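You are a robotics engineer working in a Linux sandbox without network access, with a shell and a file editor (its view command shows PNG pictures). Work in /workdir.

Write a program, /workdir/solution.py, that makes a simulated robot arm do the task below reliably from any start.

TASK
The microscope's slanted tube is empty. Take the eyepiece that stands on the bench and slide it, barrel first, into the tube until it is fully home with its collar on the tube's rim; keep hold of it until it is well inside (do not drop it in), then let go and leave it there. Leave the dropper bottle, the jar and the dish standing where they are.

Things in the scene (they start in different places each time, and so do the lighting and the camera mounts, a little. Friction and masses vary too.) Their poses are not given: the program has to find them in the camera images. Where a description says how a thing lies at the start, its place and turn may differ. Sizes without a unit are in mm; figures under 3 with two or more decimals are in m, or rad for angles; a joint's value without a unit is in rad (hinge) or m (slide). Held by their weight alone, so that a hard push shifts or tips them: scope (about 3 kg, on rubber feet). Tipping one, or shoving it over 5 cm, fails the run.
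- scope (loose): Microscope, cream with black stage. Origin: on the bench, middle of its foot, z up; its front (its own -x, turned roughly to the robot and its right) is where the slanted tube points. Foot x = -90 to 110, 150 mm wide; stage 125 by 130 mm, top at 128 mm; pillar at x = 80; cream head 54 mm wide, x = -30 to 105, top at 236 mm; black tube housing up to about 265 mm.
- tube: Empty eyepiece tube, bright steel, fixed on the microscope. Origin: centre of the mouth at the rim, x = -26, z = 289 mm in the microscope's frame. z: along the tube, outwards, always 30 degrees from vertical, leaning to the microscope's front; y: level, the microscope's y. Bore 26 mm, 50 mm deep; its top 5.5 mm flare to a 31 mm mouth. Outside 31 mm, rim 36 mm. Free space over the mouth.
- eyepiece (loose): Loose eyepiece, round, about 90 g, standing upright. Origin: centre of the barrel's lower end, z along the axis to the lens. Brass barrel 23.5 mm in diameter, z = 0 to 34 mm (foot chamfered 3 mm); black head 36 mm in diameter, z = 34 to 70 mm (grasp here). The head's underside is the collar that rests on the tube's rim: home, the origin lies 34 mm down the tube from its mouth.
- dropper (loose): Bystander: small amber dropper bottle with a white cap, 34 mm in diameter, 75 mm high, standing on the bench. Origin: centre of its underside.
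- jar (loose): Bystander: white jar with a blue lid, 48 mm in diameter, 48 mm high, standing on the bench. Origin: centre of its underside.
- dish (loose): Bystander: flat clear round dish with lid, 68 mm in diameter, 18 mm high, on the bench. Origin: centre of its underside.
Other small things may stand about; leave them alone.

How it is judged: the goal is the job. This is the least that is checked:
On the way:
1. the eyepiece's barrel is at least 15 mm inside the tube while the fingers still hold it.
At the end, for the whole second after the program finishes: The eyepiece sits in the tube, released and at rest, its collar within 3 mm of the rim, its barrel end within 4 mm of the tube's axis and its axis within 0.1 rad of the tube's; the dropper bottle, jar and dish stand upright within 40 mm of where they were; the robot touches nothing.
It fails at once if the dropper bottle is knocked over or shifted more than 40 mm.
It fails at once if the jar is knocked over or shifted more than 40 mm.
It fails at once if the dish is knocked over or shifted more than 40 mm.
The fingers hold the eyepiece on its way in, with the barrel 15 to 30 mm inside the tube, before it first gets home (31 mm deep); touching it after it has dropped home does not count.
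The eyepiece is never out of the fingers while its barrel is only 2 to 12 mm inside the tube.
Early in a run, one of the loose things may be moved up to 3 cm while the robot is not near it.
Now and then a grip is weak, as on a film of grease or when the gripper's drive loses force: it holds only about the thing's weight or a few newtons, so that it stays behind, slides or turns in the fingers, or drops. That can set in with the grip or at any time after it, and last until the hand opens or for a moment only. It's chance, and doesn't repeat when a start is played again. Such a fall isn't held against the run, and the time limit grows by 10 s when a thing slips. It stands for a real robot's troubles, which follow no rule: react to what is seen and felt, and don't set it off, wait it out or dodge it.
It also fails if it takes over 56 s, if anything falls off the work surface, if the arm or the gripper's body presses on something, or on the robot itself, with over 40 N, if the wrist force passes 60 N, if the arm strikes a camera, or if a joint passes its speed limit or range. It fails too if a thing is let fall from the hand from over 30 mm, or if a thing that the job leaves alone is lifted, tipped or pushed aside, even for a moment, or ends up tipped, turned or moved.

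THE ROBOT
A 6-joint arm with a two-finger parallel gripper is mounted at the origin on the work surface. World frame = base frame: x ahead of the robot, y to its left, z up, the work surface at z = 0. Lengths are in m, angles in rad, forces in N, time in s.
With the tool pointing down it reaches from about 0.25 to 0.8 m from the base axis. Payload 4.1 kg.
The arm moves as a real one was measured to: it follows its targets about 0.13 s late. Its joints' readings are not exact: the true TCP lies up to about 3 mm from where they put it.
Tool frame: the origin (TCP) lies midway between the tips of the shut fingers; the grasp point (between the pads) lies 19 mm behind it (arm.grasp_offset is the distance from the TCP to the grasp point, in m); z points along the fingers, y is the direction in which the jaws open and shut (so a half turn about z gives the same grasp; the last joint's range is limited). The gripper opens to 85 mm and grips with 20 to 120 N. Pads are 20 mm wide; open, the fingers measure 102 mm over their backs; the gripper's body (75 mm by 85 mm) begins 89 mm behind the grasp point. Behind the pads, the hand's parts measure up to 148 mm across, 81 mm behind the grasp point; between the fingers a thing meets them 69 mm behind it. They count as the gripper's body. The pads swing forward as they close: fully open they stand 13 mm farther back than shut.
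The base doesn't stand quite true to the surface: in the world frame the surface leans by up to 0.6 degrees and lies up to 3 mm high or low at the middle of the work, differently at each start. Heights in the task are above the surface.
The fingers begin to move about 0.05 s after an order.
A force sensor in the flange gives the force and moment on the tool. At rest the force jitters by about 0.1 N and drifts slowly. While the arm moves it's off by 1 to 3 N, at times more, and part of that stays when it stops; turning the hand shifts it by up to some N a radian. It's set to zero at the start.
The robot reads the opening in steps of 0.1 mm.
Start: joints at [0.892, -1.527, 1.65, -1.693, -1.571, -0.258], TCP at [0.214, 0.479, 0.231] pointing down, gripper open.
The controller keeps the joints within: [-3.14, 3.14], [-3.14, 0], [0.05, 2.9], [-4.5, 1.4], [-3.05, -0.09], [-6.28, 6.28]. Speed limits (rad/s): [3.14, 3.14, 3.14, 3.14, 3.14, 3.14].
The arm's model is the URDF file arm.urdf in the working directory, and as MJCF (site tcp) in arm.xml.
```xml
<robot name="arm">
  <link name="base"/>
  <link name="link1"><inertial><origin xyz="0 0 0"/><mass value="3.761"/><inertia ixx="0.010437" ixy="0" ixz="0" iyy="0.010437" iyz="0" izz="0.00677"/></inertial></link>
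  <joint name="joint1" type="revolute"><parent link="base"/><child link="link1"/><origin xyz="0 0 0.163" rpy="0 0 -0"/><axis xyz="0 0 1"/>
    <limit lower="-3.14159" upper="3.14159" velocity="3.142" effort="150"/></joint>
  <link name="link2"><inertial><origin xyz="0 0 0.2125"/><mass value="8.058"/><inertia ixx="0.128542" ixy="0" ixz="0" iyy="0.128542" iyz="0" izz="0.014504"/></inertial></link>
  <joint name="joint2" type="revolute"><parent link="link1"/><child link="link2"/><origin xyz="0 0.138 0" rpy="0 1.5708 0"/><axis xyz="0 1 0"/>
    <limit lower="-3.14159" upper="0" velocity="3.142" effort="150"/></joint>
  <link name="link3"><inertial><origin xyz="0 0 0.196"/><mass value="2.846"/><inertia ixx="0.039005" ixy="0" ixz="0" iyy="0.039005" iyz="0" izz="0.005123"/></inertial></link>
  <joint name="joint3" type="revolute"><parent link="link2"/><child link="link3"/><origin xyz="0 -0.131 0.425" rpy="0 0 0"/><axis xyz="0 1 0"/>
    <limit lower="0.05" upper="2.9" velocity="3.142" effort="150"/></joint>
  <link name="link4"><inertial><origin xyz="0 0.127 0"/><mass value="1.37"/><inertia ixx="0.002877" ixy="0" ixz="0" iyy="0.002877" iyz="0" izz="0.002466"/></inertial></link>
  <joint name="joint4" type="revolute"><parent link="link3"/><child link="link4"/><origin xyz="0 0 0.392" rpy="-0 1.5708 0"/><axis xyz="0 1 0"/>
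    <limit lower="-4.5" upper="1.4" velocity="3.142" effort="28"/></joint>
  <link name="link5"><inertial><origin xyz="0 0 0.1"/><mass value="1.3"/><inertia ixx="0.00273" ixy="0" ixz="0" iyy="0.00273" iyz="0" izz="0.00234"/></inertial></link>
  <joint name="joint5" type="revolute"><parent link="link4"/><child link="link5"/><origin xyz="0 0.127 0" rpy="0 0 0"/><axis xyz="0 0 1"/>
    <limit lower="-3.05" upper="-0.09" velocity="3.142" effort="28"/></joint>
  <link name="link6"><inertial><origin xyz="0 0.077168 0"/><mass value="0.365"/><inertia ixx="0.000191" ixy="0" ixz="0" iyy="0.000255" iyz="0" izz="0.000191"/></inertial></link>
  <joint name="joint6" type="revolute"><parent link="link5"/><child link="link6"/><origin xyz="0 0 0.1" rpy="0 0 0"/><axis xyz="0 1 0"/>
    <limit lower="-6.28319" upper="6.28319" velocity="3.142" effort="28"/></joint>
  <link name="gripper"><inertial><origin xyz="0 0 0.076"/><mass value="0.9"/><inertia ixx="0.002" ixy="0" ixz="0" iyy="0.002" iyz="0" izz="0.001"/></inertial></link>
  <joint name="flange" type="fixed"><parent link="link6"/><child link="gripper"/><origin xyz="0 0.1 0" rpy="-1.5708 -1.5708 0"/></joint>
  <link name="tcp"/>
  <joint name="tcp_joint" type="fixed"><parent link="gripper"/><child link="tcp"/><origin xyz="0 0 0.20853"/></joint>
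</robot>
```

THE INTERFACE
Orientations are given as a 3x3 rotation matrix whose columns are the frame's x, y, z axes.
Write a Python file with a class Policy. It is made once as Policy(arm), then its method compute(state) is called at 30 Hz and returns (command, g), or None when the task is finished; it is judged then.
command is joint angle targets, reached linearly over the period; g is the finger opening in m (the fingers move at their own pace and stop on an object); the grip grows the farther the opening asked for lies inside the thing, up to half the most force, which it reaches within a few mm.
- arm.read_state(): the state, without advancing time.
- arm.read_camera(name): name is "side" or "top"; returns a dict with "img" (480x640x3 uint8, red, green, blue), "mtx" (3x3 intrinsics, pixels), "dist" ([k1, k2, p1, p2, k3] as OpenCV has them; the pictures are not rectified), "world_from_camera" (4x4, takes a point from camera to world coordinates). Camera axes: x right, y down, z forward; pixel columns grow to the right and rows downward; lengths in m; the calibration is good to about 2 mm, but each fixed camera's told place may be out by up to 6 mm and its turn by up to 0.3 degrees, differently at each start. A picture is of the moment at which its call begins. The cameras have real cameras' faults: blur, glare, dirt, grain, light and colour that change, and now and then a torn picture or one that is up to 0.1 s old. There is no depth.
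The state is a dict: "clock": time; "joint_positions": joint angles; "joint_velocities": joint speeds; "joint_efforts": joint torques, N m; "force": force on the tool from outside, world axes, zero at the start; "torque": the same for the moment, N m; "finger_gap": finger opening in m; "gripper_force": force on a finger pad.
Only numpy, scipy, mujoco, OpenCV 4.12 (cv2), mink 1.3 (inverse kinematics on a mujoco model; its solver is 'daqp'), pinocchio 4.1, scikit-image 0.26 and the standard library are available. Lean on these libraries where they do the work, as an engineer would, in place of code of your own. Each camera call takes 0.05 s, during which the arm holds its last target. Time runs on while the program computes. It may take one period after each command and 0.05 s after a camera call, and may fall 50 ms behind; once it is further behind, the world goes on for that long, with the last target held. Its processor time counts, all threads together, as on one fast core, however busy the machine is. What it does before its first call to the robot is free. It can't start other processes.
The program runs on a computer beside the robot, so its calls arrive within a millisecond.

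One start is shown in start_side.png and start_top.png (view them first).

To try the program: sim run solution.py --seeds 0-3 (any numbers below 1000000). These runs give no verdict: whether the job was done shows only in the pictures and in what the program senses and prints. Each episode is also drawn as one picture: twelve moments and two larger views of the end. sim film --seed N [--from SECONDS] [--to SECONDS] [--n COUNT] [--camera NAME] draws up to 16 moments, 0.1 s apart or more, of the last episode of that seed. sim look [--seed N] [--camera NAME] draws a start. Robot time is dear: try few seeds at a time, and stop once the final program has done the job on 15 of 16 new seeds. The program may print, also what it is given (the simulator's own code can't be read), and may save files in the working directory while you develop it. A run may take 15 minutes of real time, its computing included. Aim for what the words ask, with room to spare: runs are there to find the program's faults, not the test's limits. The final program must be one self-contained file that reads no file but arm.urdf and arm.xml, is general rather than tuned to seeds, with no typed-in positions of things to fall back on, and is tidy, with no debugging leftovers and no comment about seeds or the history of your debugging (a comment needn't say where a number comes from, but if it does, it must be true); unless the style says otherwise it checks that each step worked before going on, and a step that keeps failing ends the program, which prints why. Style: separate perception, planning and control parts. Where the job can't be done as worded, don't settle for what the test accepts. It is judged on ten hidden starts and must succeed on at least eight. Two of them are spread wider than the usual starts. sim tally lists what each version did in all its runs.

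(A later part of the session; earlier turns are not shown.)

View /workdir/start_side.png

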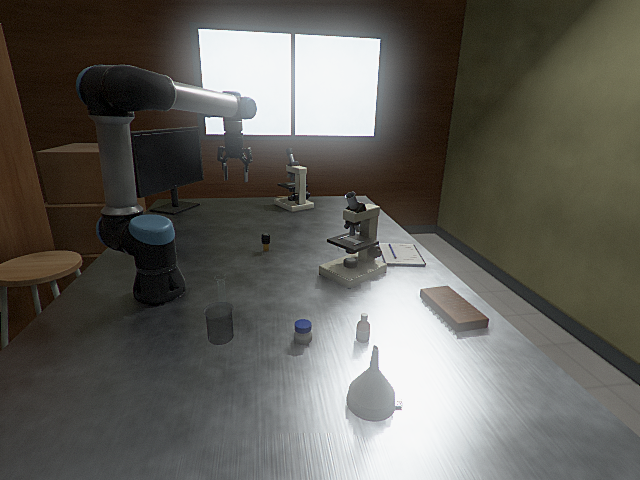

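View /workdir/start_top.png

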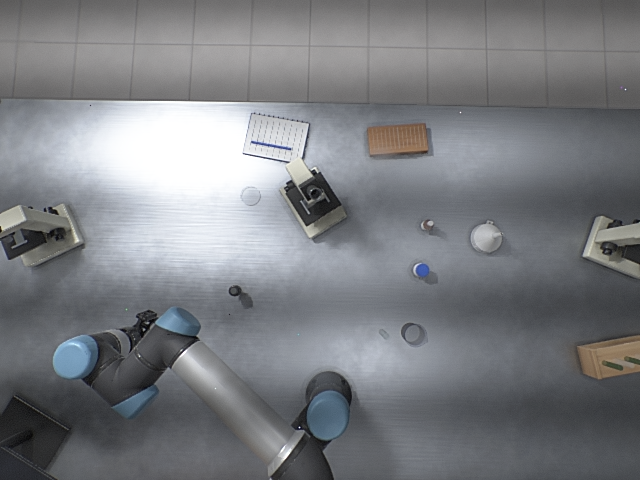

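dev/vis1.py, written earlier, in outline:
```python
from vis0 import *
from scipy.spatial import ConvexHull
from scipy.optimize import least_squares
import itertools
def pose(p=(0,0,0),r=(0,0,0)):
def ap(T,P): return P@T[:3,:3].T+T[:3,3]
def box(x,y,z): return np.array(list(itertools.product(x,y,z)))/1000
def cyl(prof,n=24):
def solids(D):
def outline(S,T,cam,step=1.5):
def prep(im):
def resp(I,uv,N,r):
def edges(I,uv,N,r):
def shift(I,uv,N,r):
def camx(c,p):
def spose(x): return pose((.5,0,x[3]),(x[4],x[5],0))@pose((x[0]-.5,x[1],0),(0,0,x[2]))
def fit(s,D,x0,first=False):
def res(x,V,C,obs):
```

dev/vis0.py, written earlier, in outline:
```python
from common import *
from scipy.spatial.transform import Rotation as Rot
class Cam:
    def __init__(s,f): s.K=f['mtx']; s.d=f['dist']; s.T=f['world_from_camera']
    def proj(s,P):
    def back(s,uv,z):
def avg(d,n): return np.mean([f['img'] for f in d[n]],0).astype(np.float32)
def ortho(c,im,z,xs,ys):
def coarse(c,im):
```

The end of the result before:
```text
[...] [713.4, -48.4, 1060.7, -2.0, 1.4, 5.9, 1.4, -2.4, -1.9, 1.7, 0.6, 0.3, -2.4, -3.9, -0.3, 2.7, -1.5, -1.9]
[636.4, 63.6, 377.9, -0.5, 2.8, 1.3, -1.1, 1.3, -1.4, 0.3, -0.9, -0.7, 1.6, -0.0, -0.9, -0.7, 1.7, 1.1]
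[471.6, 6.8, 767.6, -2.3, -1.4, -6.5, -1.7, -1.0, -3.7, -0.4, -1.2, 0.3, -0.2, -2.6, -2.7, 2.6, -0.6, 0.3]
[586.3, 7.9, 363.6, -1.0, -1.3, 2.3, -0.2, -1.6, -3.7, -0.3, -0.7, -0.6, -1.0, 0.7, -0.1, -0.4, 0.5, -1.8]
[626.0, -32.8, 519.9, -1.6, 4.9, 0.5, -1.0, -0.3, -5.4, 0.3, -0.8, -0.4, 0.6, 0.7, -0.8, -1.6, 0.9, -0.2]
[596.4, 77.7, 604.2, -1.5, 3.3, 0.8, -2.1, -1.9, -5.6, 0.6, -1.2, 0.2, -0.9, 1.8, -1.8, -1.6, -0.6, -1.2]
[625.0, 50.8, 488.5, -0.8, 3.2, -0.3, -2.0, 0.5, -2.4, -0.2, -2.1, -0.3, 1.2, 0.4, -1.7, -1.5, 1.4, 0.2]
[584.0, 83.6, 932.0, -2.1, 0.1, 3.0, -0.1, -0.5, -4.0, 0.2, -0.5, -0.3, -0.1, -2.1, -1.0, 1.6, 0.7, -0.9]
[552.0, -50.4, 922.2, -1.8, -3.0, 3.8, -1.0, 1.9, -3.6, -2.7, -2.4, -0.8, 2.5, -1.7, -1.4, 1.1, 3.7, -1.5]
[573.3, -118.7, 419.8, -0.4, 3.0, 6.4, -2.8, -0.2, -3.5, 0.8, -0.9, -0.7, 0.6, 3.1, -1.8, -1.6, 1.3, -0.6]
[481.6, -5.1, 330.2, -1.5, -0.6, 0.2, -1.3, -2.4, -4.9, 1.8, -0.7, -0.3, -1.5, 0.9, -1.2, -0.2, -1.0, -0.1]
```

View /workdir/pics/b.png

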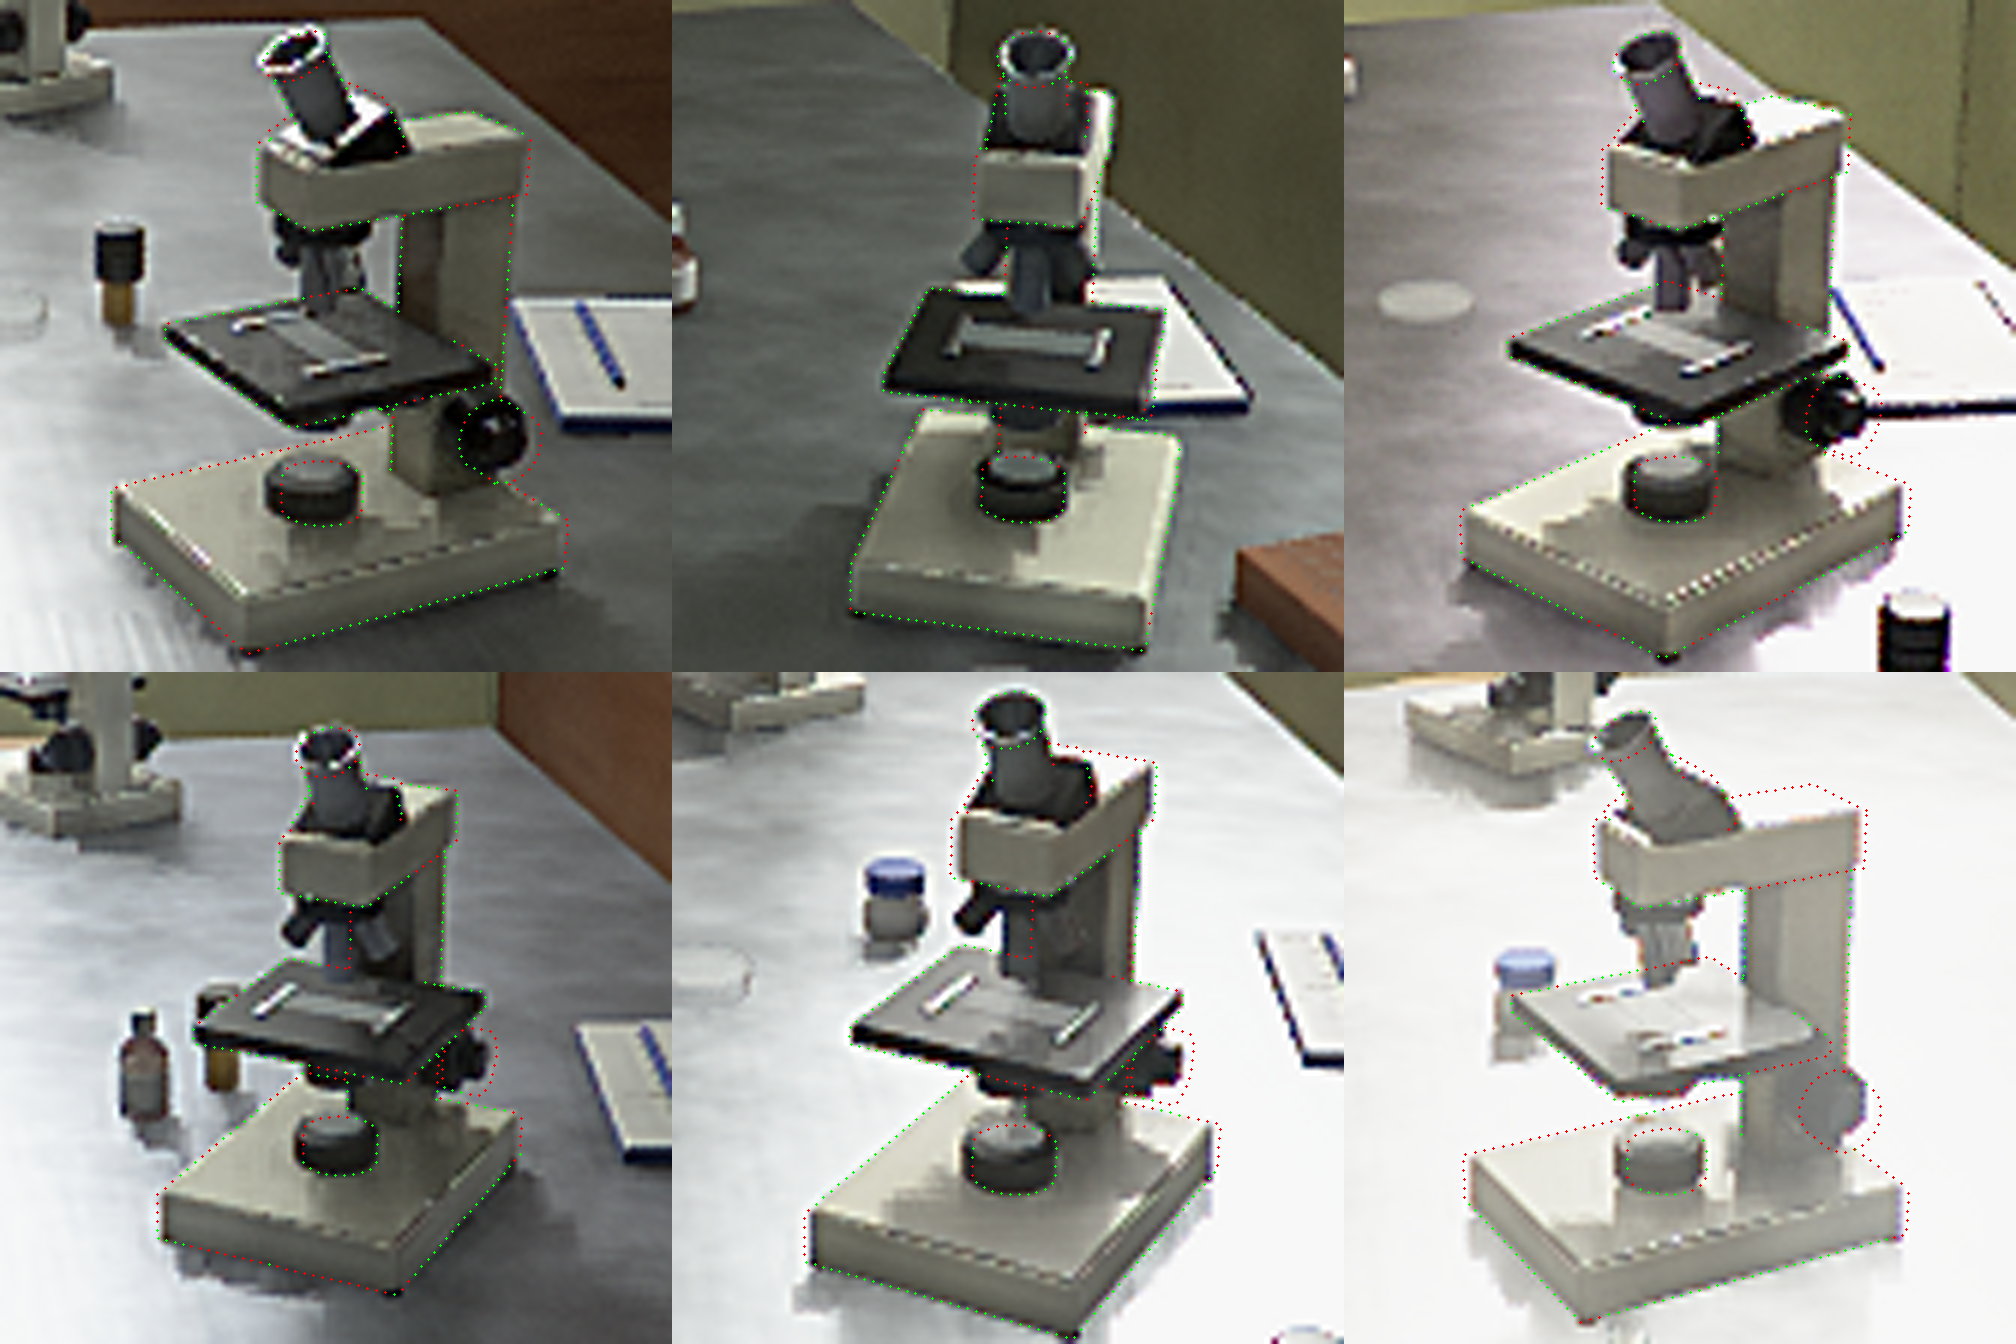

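```bash
cd /workdir/dev; cat > vis2.py <<'E'
import vis1,sys
from vis1 import *
def cbox(x,y,z,c):
    B=np.array([x,y,z],float); V=[]
    for k in range(3):
        b=B+np.array([c,-c]); b[k]=B[k]; V.append(box(*b))
    return np.vstack(V)
D0=dict(D0,fc=3,hc=3,sc=1,pc=3,bc=2,lx=-3,lr=24,lz=52,ky=45,kr=22)
def solids(D):
    g=type('o',(),D); TB=TUBE@pose((g.tx/1000,0,g.tz/1000))
    return [cbox((g.fx0,g.fx1),(-g.fy,g.fy),(g.fz0,g.fz1),g.fc),cbox((g.sx0,g.sx1),(-g.sy,g.sy),(g.sz0,g.sz1),g.sc),cbox((g.hx0,g.hx1),(-g.hy,g.hy),(g.hz0,g.hz1),g.hc),
      cbox((g.px0,g.px1),(-g.py,g.py),(25,215),g.pc),ap(TUBE,cbox((-g.bx,g.bx),(-g.by,g.by),(-80,g.bz1),g.bc)),ap(TB,cyl([(g.tr,-55),(g.tr,-5.5)])),ap(TB,cyl([(g.tr,-5.5),(g.rr,0)])),
      cyl([(g.lr,g.fz1),(g.lr,g.lz)])+[g.lx/1000,0,0], ap(pose((g.kx/1000,0,g.kz/1000),(np.pi/2,0,0)),cyl([(g.kr,-g.ky),(g.kr,-g.ky+20)])),ap(pose((g.kx/1000,0,g.kz/1000),(np.pi/2,0,0)),cyl([(g.kr,g.ky),(g.kr,g.ky-20)]))]
vis1.solids=solids
gam=float(sys.argv[1])
vis1.prep=lambda im:cv2.GaussianBlur(((im+4)/128)**gam*128/gam,(0,0),.6)
co=pickle.load(open('coarse.pkl','rb'))
D=dict(D0); keys=list(D); given='sy sz1 hz1 hx0 hx1 hy fx0 fx1 fy tr rr sx0 sx1'.split()
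sg=np.array([.1 if k in given else 5 for k in keys])
F=[fit(s,D,np.r_[co[s],np.zeros(15)],True) for s in range(12)]
for it in range(8):
    H=np.diag(1/sg**2); b=np.array([D0[k]-D[k] for k in keys])/sg**2
    V=np.vstack(solids(D)); Vs=[np.vstack(solids(dict(D,**{k:D[k]+.01}))) for k in keys]; tot=0
    for x,C,obs,d in F:
        r=res(x,V,C,obs); Jd=np.array([(res(x,v,C,obs)-r)/.01 for v in Vs]).T; Jx=np.array([(res(x+e,V,C,obs)-r)/1e-6 for e in np.eye(18)*1e-6]).T
        Q=np.linalg.qr(Jx)[0]; Jd-=Q@(Q.T@Jd); H+=Jd.T@Jd; b-=Jd.T@r; tot+=sum(o[2].sum() for o in obs)
    for k,v in zip(keys,np.linalg.solve(H,b)): D[k]+=v
    for k in 'fc hc sc pc bc'.split(): D[k]=max(D[k],.3)
    F=[fit(s,D,F[s][0]) for s in range(12)]
print(gam,tot,{k:round(float(v),1) for k,v in D.items()})
X=np.array([f[0] for f in F]); print((X.mean(0)*1000).round(1)[3:]); print((X.std(0)*1000).round(1)[3:])
if gam==1: draw([F[i] for i in (0,1,5,8,9,11)],0,'a'); draw([F[i] for i in (0,1,5,8,9,11)],1,'b'); pickle.dump([f[0] for f in F],open('fine.pkl','wb'))
E
export OMP_NUM_THREADS=1 OPENBLAS_NUM_THREADS=1; for g in 0.6 1 1.5 2.2; do python vis2.py $g > o$g.txt & done; wait; cat o*.txt
```

View /workdir/pics/a.png

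```text
0.6 5681.968565113009 {'fz0': -1.6, 'fz1': 34.1, 'sx0': -62.5, 'sx1': 62.5, 'sy': 64.9, 'sz0': 115.3, 'sz1': 128.0, 'hz0': 199.9, 'hz1': 236.0, 'hx0': -30.0, 'hx1': 105.0, 'hy': 27.1, 'px0': 57.8, 'px1': 102.1, 'py': 21.6, 'fx0': -90.0, 'fx1': 110.0, 'fy': 74.9, 'bx': 24.9, 'by': 25.6, 'bz0': -70.0, 'bz1': -47.0, 'tr': 15.5, 'rr': 18.0, 'tx': -0.2, 'tz': -4.3, 'lr': 24.2, 'lz': 52.8, 'lx': -5.0, 'ky': 43.5, 'kr': 21.3, 'kx': 80.3, 'kz': 74.3, 'fc': 6.0, 'hc': 5.2, 'sc': 3.3, 'pc': 0.5, 'bc': 5.2}
[-0.5  2.6  0.6 -0.1 -0.1 -2.3 -0.6  0.3 -0.   0.1  0.6  0.2 -0.6  0.4
 -0.8]
[0.6 2.9 4.4 0.9 1.3 0.9 1.4 0.8 0.3 1.3 1.8 1.1 1.7 1.2 1. ]
1.5 5318.25847238851 {'fz0': -1.5, 'fz1': 34.2, 'sx0': -62.5, 'sx1': 62.5, 'sy': 64.9, 'sz0': 115.5, 'sz1': 128.0, 'hz0': 200.0, 'hz1': 236.0, 'hx0': -30.0, 'hx1': 105.0, 'hy': 27.0, 'px0': 58.0, 'px1': 101.9, 'py': 21.5, 'fx0': -89.9, 'fx1': 110.0, 'fy': 74.9, 'bx': 25.2, 'by': 26.0, 'bz0': -70.0, 'bz1': -47.1, 'tr': 15.5, 'rr': 18.0, 'tx': 0.1, 'tz': -2.7, 'lr': 24.5, 'lz': 52.8, 'lx': -5.0, 'ky': 43.4, 'kr': 21.7, 'kx': 80.2, 'kz': 74.5, 'fc': 6.0, 'hc': 5.3, 'sc': 2.9, 'pc': 0.3, 'bc': 5.1}
[-0.6  1.9  0.2  0.1 -0.1 -2.5 -0.7  0.3  0.1  0.1  0.6  0.3 -0.6  0.3
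 -0.9]
[0.6 2.8 4.5 0.8 1.3 0.9 1.4 0.8 0.2 1.2 1.8 1.  1.7 1.2 1.1]
1.0 5547.7407693114765 {'fz0': -1.5, 'fz1': 34.2, 'sx0': -62.5, 'sx1': 62.5, 'sy': 64.9, 'sz0': 115.5, 'sz1': 128.0, 'hz0': 200.0, 'hz1': 236.0, 'hx0': -30.0, 'hx1': 105.0, 'hy': 27.0, 'px0': 57.9, 'px1': 102.0, 'py': 21.6, 'fx0': -89.9, 'fx1': 110.0, 'fy': 74.9, 'bx': 25.1, 'by': 25.8, 'bz0': -70.0, 'bz1': -47.0, 'tr': 15.5, 'rr': 18.0, 'tx': -0.0, 'tz': -3.7, 'lr': 24.4, 'lz': 52.8, 'lx': -5.0, 'ky': 43.4, 'kr': 21.5, 'kx': 80.1, 'kz': 74.5, 'fc': 6.0, 'hc': 5.2, 'sc': 3.1, 'pc': 0.3, 'bc': 5.1}
[-0.6  2.3  0.4 -0.  -0.2 -2.4 -0.7  0.3  0.   0.1  0.6  0.2 -0.6  0.4
 -0.9]
[0.6 2.9 4.5 0.9 1.3 0.9 1.4 0.8 0.3 1.3 1.8 1.1 1.7 1.2 1.1]
2.2 4989.55845540097 {'fz0': -1.7, 'fz1': 34.2, 'sx0': -62.5, 'sx1': 62.5, 'sy': 65.0, 'sz0': 115.6, 'sz1': 128.0, 'hz0': 200.0, 'hz1': 236.0, 'hx0': -30.0, 'hx1': 105.0, 'hy': 26.9, 'px0': 58.1, 'px1': 101.8, 'py': 21.5, 'fx0': -89.9, 'fx1': 110.0, 'fy': 74.9, 'bx': 25.7, 'by': 26.6, 'bz0': -70.0, 'bz1': -46.9, 'tr': 15.5, 'rr': 18.0, 'tx': 0.6, 'tz': -0.4, 'lr': 24.7, 'lz': 52.8, 'lx': -5.0, 'ky': 43.3, 'kr': 21.8, 'kx': 80.5, 'kz': 74.5, 'fc': 5.9, 'hc': 5.4, 'sc': 2.6, 'pc': 0.3, 'bc': 5.6}
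[-0.6  0.9 -0.1  0.3 -0.1 -2.6 -0.8  0.3  0.2  0.2  0.7  0.6 -0.6  0.2
 -0.9]
[0.6 2.7 4.5 0.9 1.3 0.9 1.4 1.  0.2 1.3 1.7 1.  1.7 1.2 1.3]
```

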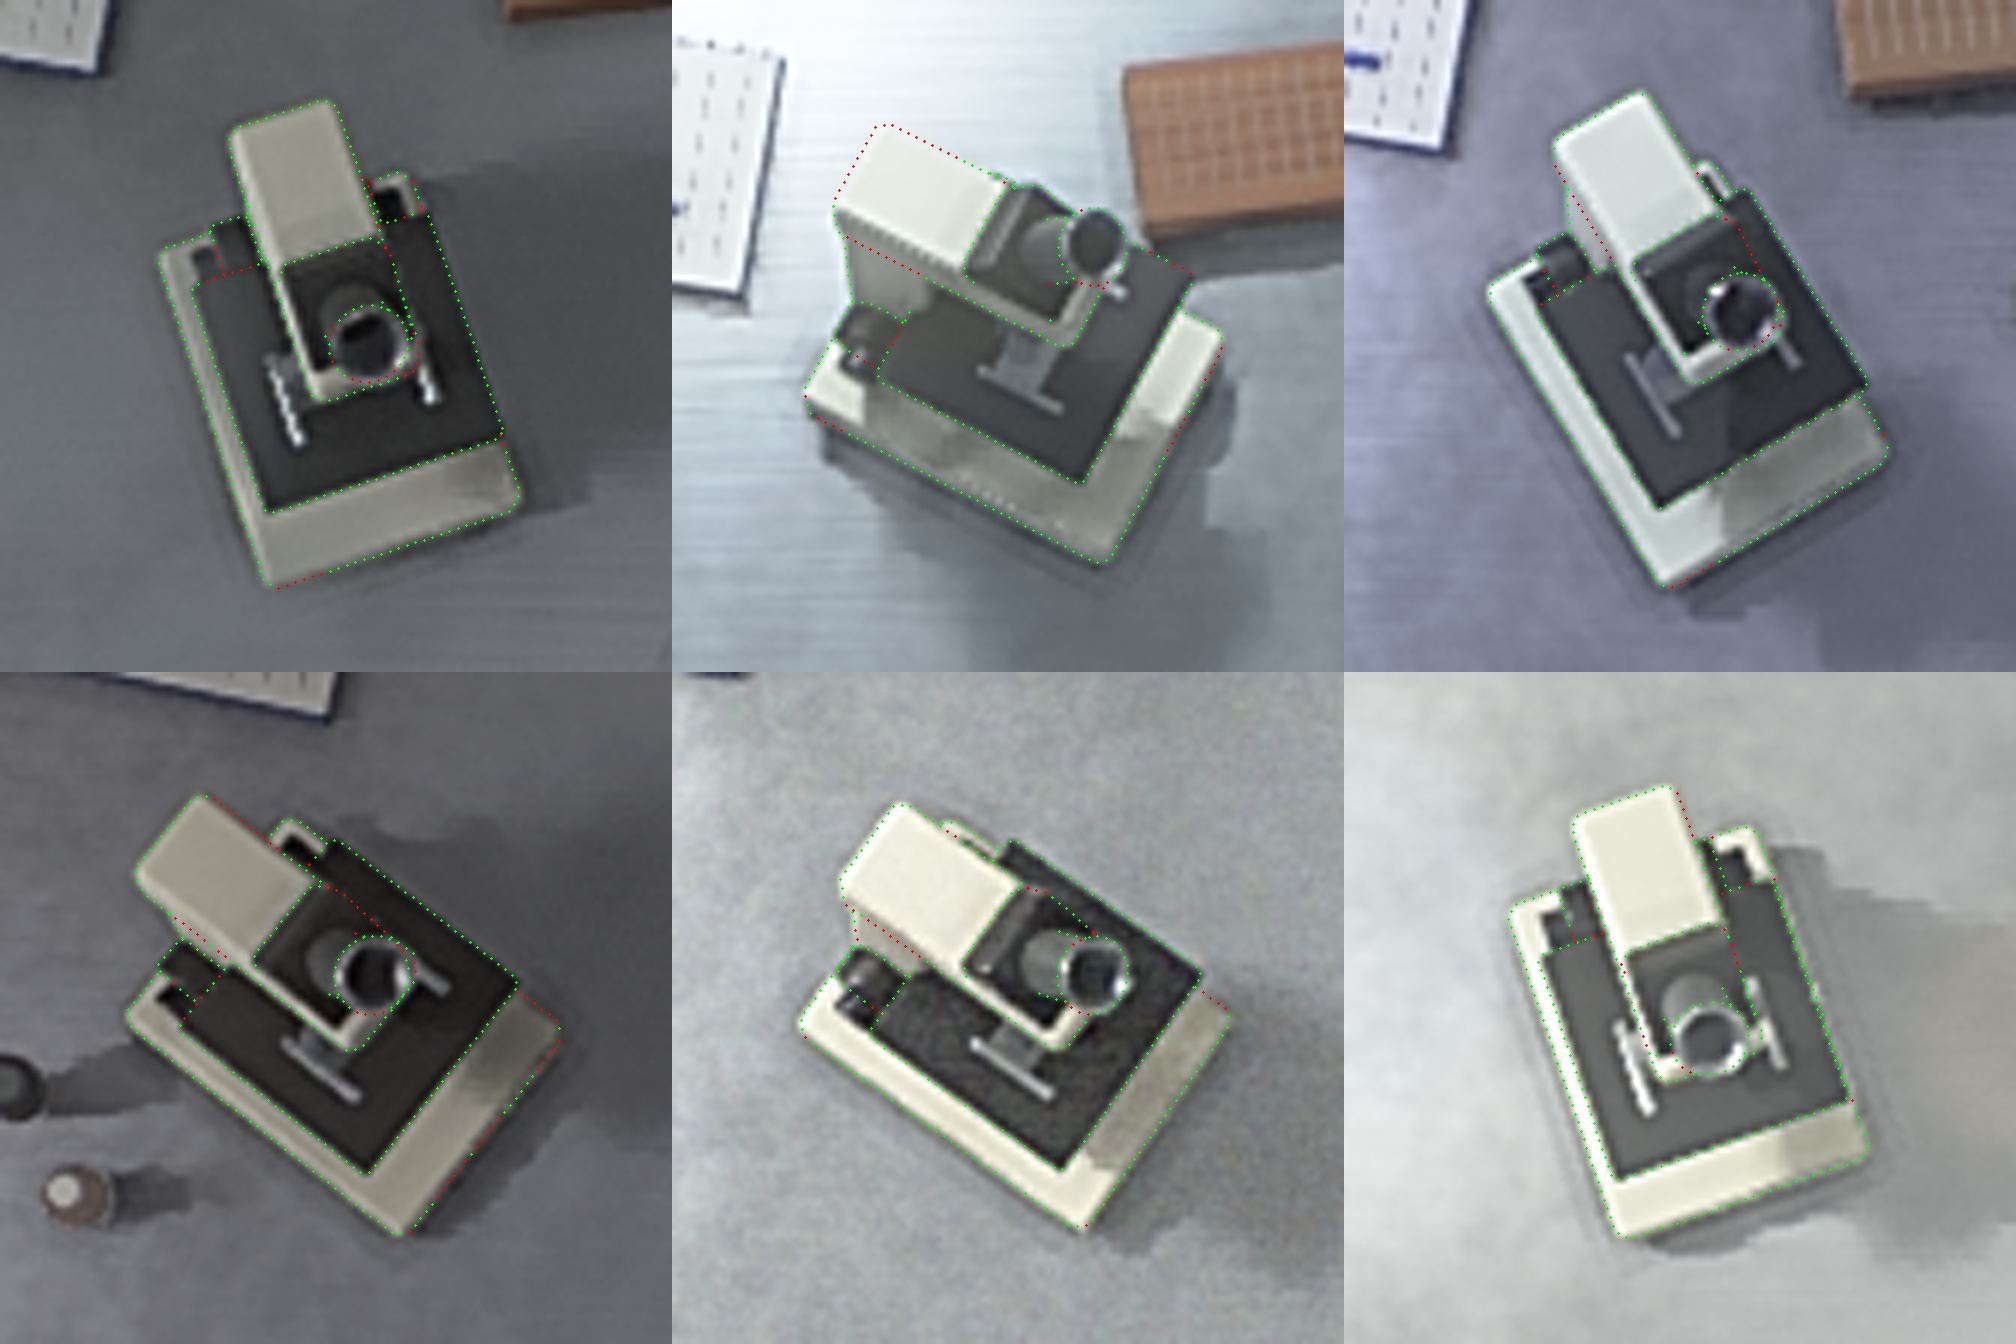

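```bash
cd /workdir/dev; cat > truth.py <<'E'
EP=[(117,157),(157,191),(289,195),(119,165),(280,183),(291,111),(310,191),(106,191),(137,150),(310,127),(113,143),(118,157)]
DR=[(321,121),(121,140),(116,136),(144,183),(149,177),(298,190),(336,143),(140,150),(149,168),(318,205),(142,180),(303,189)]
E
python - <<'E'
from vis0 import *
from truth import *
ims=[]
for L in (EP,DR):
  for n in ('top','side'):
    for s in range(12):
        d=load(s); P=Cam(d['top'][0]).back((L[s][0]+100,L[s][1]+80),.06); P[2]=.04
        if n=='top': print(P.round(3))
        u,v=Cam(d[n][0]).proj(P).astype(int)
        ims.append(cv2.resize(avg(d,n)[v-20:v+20,u-20:u+20],None,fx=6,fy=6,interpolation=cv2.INTER_CUBIC))
save('a',grid(ims,6))
E
```

View /workdir/pics/a.png

```text
[0.536 0.341 0.04 ]
[0.423 0.229 0.04 ]
[ 0.414 -0.221  0.04 ]
[0.474 0.367 0.04 ]
[ 0.451 -0.169  0.04 ]
[ 0.671 -0.229  0.04 ]
[ 0.426 -0.288  0.04 ]
[0.406 0.4   0.04 ]
[0.543 0.269 0.04 ]
[ 0.635 -0.289  0.04 ]
[0.542 0.36  0.04 ]
[0.53 0.37 0.04]
[ 0.65  -0.326  0.04 ]
[0.594 0.35  0.04 ]
[0.6   0.353 0.04 ]
[0.417 0.281 0.04 ]
[0.466 0.262 0.04 ]
[ 0.409 -0.242  0.04 ]
[ 0.585 -0.376  0.04 ]
[0.544 0.297 0.04 ]
[0.485 0.228 0.04 ]
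[ 0.375 -0.301  0.04 ]
[0.422 0.258 0.04 ]
[ 0.419 -0.24   0.04 ]
```

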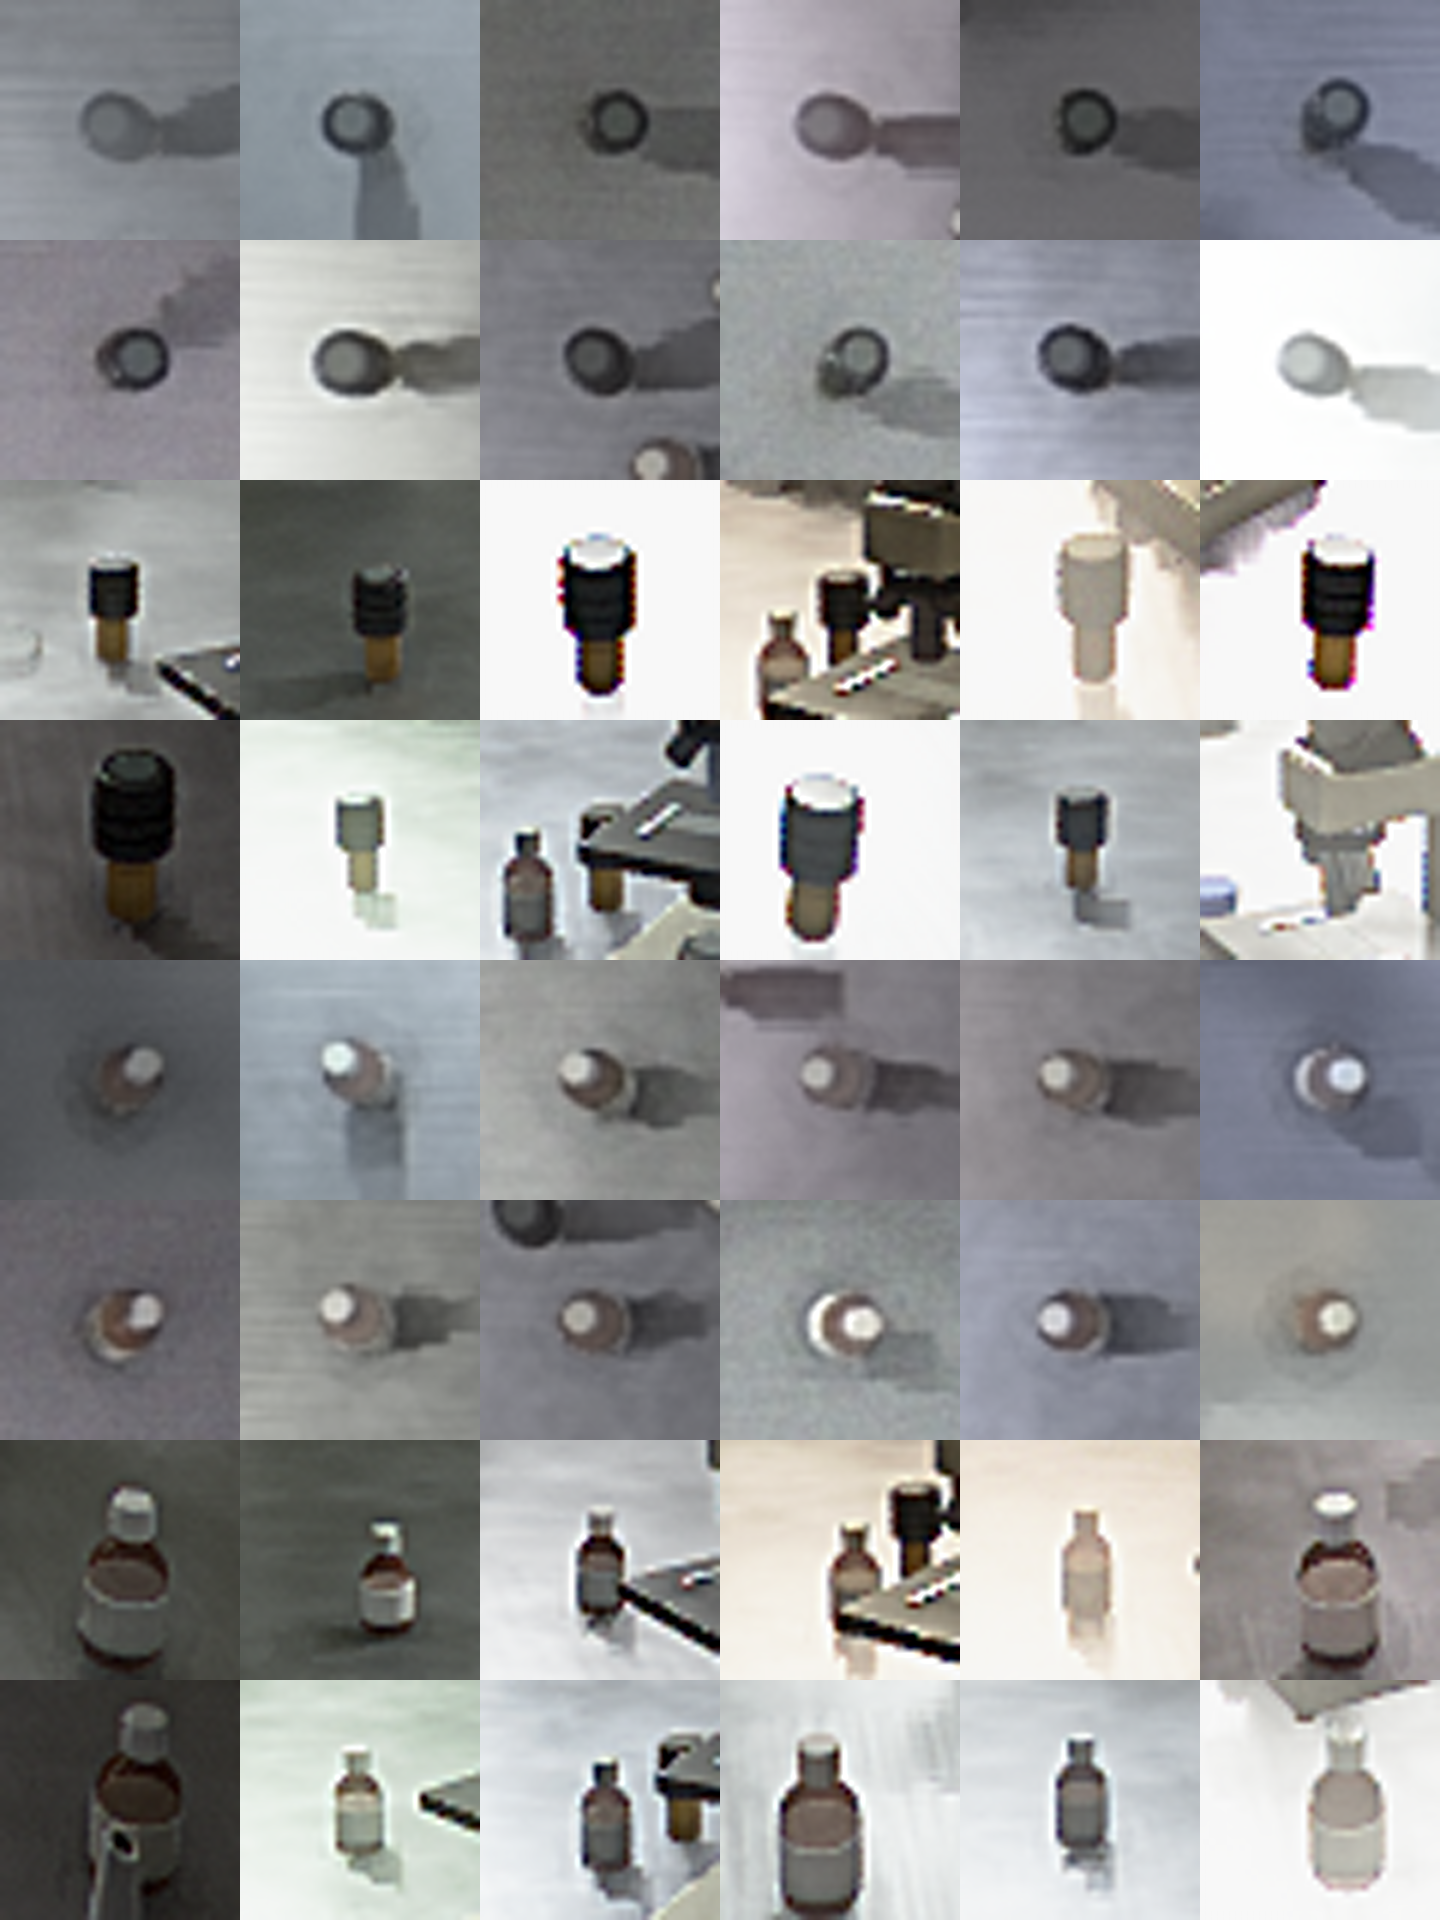

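```bash
cd /workdir/dev; python -c "import mujoco,mink,scipy; print(mujoco.__version__, scipy.__version__)"
cat > p0_head.py <<'E'
"""Take the eyepiece from the bench and slide it home in the microscope's tube.

Perception  fits outline models to both cameras' pictures. One Kalman filter holds the
            things' poses together with the errors of the cameras and of the bench, so
            looking at the held eyepiece also calibrates the cameras against the arm.
Planning    chooses grasps, viewing poses and routes on a MuJoCo collision model.
Control     runs the motions, the gripper and the force-guided insertion.
Task        strings the steps together, checks each one and retries those that fail.

Lengths are in m and angles in rad, except where a model is marked as being in mm.
"""
import itertools
import warnings
from dataclasses import dataclass

import cv2
import mink
import mujoco
import numpy as np
from scipy import ndimage
from scipy.spatial import ConvexHull
from scipy.spatial.transform import Rotation

cv2.setNumThreads(1)

PERIOD = 1 / 30
CAMERAS = ("top", "side")
UP = np.array([0.0, 0.0, 1.0])


class StepFailed(Exception):
    """A step did not work; the task may try again."""


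class GripLost(StepFailed):
    """The eyepiece is no longer between the fingers."""


class GripSlipped(StepFailed):
    """The eyepiece is still between the fingers, but not held as it should be."""


# --------------------------------------------------------------------------------------
# Geometry and the things' shapes
# --------------------------------------------------------------------------------------

def pose(position=(0, 0, 0), rotvec=(0, 0, 0)):
    T = np.eye(4)
    T[:3, :3] = cv2.Rodrigues(np.array(rotvec, float))[0]
    T[:3, 3] = position
    return T


def unit(v):
    return np.asarray(v, float) / np.linalg.norm(v)


def frame(position, z, y_hint):
    """The pose with the given z axis whose y axis lies nearest to y_hint."""
    z = unit(z)
    x = unit(np.cross(y_hint, z))
    T = pose(position)
    T[:3, :3] = np.column_stack([x, np.cross(z, x), z])
    return T


def transform(T, points):
    return np.asarray(points) @ T[:3, :3].T + T[:3, 3]


def heading(angle):
    return np.array([np.cos(angle), np.sin(angle), 0.0])


def box(x, y, z, chamfer):
    """Corners of a chamfered box whose extents are given in mm."""
    extents = np.array([x, y, z], float)
    corners = []
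    for axis in range(3):
        inset = extents + [chamfer, -chamfer]
        inset[axis] = extents[axis]
        corners += itertools.product(*inset)
    return np.array(corners) / 1000


def lathe(*profile):
    """Corners of a round body about z, from (radius, z) pairs in mm."""
    a = np.linspace(0, 2 * np.pi, 24, endpoint=False)
    return np.vstack([np.c_[r * np.cos(a), r * np.sin(a), np.full(a.size, z)]
                      for r, z in profile]) / 1000


class Solid:
    """A convex part of a thing. A part that is not traced only hides other parts."""

    def __init__(self, corners, traced=True):
        self.corners = corners
        self.planes = np.unique(ConvexHull(corners).equations.round(6), axis=0)
        self.traced = traced

    def hides(self, points, eye):
        """For each point, whether the line of sight from eye passes through this part."""
        normals, offsets = self.planes[:, :3], self.planes[:, 3]
        outside = points @ normals.T + offsets + 3e-4
        rate = (eye - points) @ normals.T
        crossing = -outside / np.where(np.abs(rate) < 1e-12, 1e-12, rate)
        return np.where(rate < 0, crossing, 0).max(1) < np.where(rate >= 0, crossing, 1).min(1)


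SCOPE_FROM_TUBE = pose((-0.026, 0, 0.289), (0, -np.pi / 6, 0))
BARREL_LENGTH = 0.034
HEAD_DIAMETER = 0.036
EYEPIECE_LENGTH = 0.070
GRIP_HEIGHT = 0.058     # where along the eyepiece's axis the grasp point goes

# The sizes that the task does not give were fitted to pictures of the microscope.
SCOPE = [
    Solid(box((-90, 110), (-75, 75), (-1, 34), 6)),                             # foot
    Solid(box((-62.5, 62.5), (-65, 65), (115.5, 128), 3)),                      # stage
    Solid(box((-30, 105), (-27, 27), (200, 236), 5)),                           # head
    Solid(box((58, 102), (-21.5, 21.5), (25, 215), 0.5)),                       # pillar
    Solid(transform(SCOPE_FROM_TUBE, box((-25, 25), (-26, 26), (-80, -47), 5))),  # housing
    Solid(transform(SCOPE_FROM_TUBE, lathe((15.5, -55), (15.5, -6)))),          # tube
    Solid(transform(SCOPE_FROM_TUBE, lathe((18, -9), (19, 1))), traced=False),  # rim
    Solid(lathe((24.4, 34), (24.4, 53)) + (-0.005, 0, 0)),                      # lamp
    Solid(lathe((26, 150), (26, 199)) + (-0.005, 0, 0), traced=False),          # objectives
    *(Solid(transform(pose((0.080, 0, 0.0745), (side * np.pi / 2, 0, 0)),
                      lathe((21.5, 22), (21.5, 43.5)))) for side in (-1, 1)),   # knobs
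]
EYEPIECE = [Solid(lathe((8.75, 0), (11.75, 3), (11.75, 36))),
            Solid(lathe((18, 34), (18, 68), (16, 70)))]
E
cat > t_det.py <<'E'
from vis0 import *
from truth import *
from scipy import ndimage
import time
st=.002; xs=np.arange(.15,.85,st); ys=np.arange(-.62,.62,st)
def kern(r,w=.0015):
    a=np.arange(-r-.006,r+.0061,st); X,Y=np.meshgrid(a,a,indexing='ij'); R=np.hypot(X,Y)+1e-9; W=np.exp(-.5*((R-r)/w)**2); W/=W.sum(); return W*X/R,W*Y/R,W
def ring(o,r):
    o=cv2.GaussianBlur(o,(0,0),1.0); gx=cv2.Sobel(o,-1,0,1)/8; gy=cv2.Sobel(o,-1,1,0)/8; m=np.hypot(gx,gy)+1.5
    kx,ky,_=kern(r); return cv2.filter2D(gx/m,-1,kx)+cv2.filter2D(gy/m,-1,ky)
def peaks(S,n=4):
    i,j=np.nonzero(S==ndimage.maximum_filter(S,15)); o=np.argsort(-S[i,j])[:n]; return [(xs[i[k]],ys[j[k]],S[i[k],j[k]]) for k in o]
for s in range(12):
    d=load(s); c=Cam(d['top'][0]); im=avg(d,'top'); o=ortho(c,im,.06,xs,ys); g=o.mean(2)
    red=o[...,0]-o[...,1:].mean(2); blue=o[...,2]-o[...,:2].mean(2)
    for nm,S,L in (('eye',ring(g,.0185),EP),('eye2',ring(g,.0185)-.5*ring(g,.010),EP),('drop',-ring(g,.009)*.5-ring(red*3,.017)*.5+ring(red*3,.007)*.3,DR),('jar',-ring(blue,.024),None)):
        P=c.back((L[s][0]+100,L[s][1]+80),.06) if L else (0,0)
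        print(s,nm,' '.join(f"{'*' if np.hypot(x-P[0],y-P[1])<.02 else ''}({x:.2f},{y:.2f}){v:.2f}" for x,y,v in peaks(S)))
E
python t_det.py | sort -k2,2 -s
```

```text
3.10.0 1.16.1
0 drop *(0.65,-0.33)0.83 (0.24,0.60)0.53 (0.58,-0.07)0.52 (0.20,0.44)0.50
1 drop *(0.60,0.36)0.86 (0.42,0.23)0.86 (0.69,0.06)0.50 (0.23,0.60)0.49
2 drop *(0.60,0.36)0.76 (0.42,-0.22)0.58 (0.24,0.59)0.55 (0.61,0.09)0.53
3 drop *(0.42,0.29)0.82 (0.47,0.37)0.62 (0.23,0.58)0.52 (0.53,-0.54)0.51
4 drop *(0.47,0.27)0.92 (0.45,-0.17)0.51 (0.62,0.04)0.50 (0.59,-0.03)0.48
5 drop *(0.41,-0.25)1.05 (0.68,-0.23)0.71 (0.24,0.59)0.68 (0.53,-0.54)0.53
6 drop *(0.59,-0.38)0.88 (0.20,0.60)0.65 (0.22,0.59)0.56 (0.22,0.20)0.54
7 drop *(0.55,0.31)0.80 (0.23,0.59)0.61 (0.41,0.40)0.57 (0.66,0.03)0.53
8 drop *(0.49,0.23)0.95 (0.55,0.27)0.67 (0.23,0.58)0.58 (0.21,0.59)0.53
9 drop *(0.38,-0.30)1.01 (0.64,-0.29)0.68 (0.46,-0.08)0.54 (0.54,-0.54)0.54
10 drop *(0.42,0.27)0.94 (0.55,0.36)0.72 (0.20,0.60)0.63 (0.23,0.59)0.58
11 drop *(0.42,-0.24)0.99 (0.53,-0.54)0.55 (0.23,0.58)0.46 (0.53,0.03)0.46
0 eye *(0.53,0.34)0.69 (0.26,0.59)0.64 (0.53,0.29)0.56 (0.42,-0.24)0.54
1 eye *(0.42,0.23)0.87 (0.56,0.34)0.72 (0.75,-0.05)0.59 (0.59,0.34)0.59
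2 eye *(0.41,-0.22)0.85 (0.59,0.31)0.73 (0.26,0.58)0.66 (0.59,0.34)0.65
3 eye *(0.47,0.37)0.82 (0.51,0.09)0.65 (0.41,0.24)0.64 (0.46,0.30)0.62
4 eye *(0.45,-0.17)0.84 (0.46,0.23)0.70 (0.61,0.29)0.62 (0.25,0.58)0.56
5 eye *(0.67,-0.23)0.76 (0.50,-0.04)0.64 (0.39,0.22)0.58 (0.39,-0.26)0.58
6 eye *(0.43,-0.29)0.88 (0.25,0.51)0.63 (0.19,0.60)0.56 (0.17,0.19)0.56
7 eye *(0.41,0.40)0.85 (0.54,0.26)0.74 (0.26,0.59)0.66 (0.41,0.34)0.66
8 eye *(0.54,0.27)0.86 (0.49,0.19)0.64 (0.48,0.21)0.63 (0.49,0.23)0.62
9 eye *(0.63,-0.29)0.80 (0.53,0.32)0.80 (0.58,0.04)0.70 (0.37,-0.30)0.69
10 eye *(0.54,0.36)0.86 (0.42,0.22)0.68 (0.42,0.24)0.65 (0.42,0.27)0.64
11 eye *(0.53,0.37)0.85 (0.42,-0.24)0.71 (0.42,0.25)0.64 (0.41,0.23)0.61
0 eye2 *(0.53,0.34)0.95 (0.26,0.59)0.83 (0.66,-0.33)0.81 (0.42,-0.24)0.69
1 eye2 *(0.42,0.23)1.25 (0.60,0.36)0.94 (0.20,0.61)0.72 (0.56,0.34)0.69
2 eye2 *(0.41,-0.22)1.20 (0.26,0.58)0.89 (0.59,0.34)0.77 (0.60,0.36)0.76
3 eye2 *(0.47,0.37)1.09 (0.51,0.09)0.81 (0.57,0.01)0.77 (0.25,0.58)0.73
4 eye2 *(0.45,-0.17)1.21 (0.47,0.27)0.77 (0.25,0.58)0.73 (0.46,0.23)0.67
5 eye2 *(0.67,-0.23)1.10 (0.41,-0.25)0.91 (0.23,0.59)0.78 (0.39,0.22)0.62
6 eye2 *(0.43,-0.29)1.26 (0.59,-0.38)0.96 (0.19,0.60)0.85 (0.58,0.33)0.66
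7 eye2 *(0.41,0.40)1.20 (0.55,0.31)0.82 (0.25,0.59)0.78 (0.54,0.28)0.77
8 eye2 *(0.54,0.27)1.15 (0.49,0.23)0.99 (0.20,0.59)0.77 (0.22,0.58)0.75
9 eye2 (0.37,-0.30)1.15 *(0.63,-0.29)1.13 (0.58,0.04)0.81 (0.26,0.58)0.77
10 eye2 *(0.54,0.36)1.20 (0.42,0.27)1.00 (0.20,0.60)0.90 (0.24,0.58)0.74
11 eye2 (0.42,-0.24)1.13 *(0.53,0.37)1.12 (0.24,0.58)0.74 (0.52,0.05)0.71
0 jar (0.42,-0.24)0.81 (0.24,0.55)0.45 (0.84,0.25)0.35 (0.23,0.46)0.32
1 jar (0.43,-0.33)0.87 (0.24,0.54)0.50 (0.26,0.52)0.41 (0.81,-0.08)0.40
2 jar (0.65,-0.31)0.83 (0.27,0.51)0.47 (0.25,0.53)0.43 (0.84,0.22)0.37
3 jar (0.60,-0.30)0.80 (0.24,0.53)0.48 (0.84,0.25)0.42 (0.22,0.44)0.28
4 jar (0.61,0.34)0.81 (0.25,0.53)0.45 (0.23,0.50)0.32 (0.22,0.45)0.32
5 jar (0.42,0.25)0.87 (0.24,0.53)0.52 (0.24,0.49)0.48 (0.84,0.25)0.43
6 jar (0.58,0.34)0.86 (0.21,0.54)0.49 (0.20,0.51)0.42 (0.84,0.25)0.41
7 jar (0.65,-0.32)0.85 (0.25,0.54)0.45 (0.84,0.26)0.41 (0.23,0.46)0.39
8 jar (0.54,-0.33)0.79 (0.84,0.25)0.43 (0.23,0.52)0.40 (0.53,0.08)0.31
9 jar (0.56,0.36)0.83 (0.24,0.49)0.48 (0.23,0.45)0.43 (0.84,0.25)0.39
10 jar (0.56,-0.30)0.79 (0.22,0.54)0.47 (0.84,0.25)0.47 (0.22,0.50)0.38
11 jar (0.43,0.28)0.85 (0.23,0.49)0.52 (0.22,0.44)0.38 (0.53,0.05)0.35
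```

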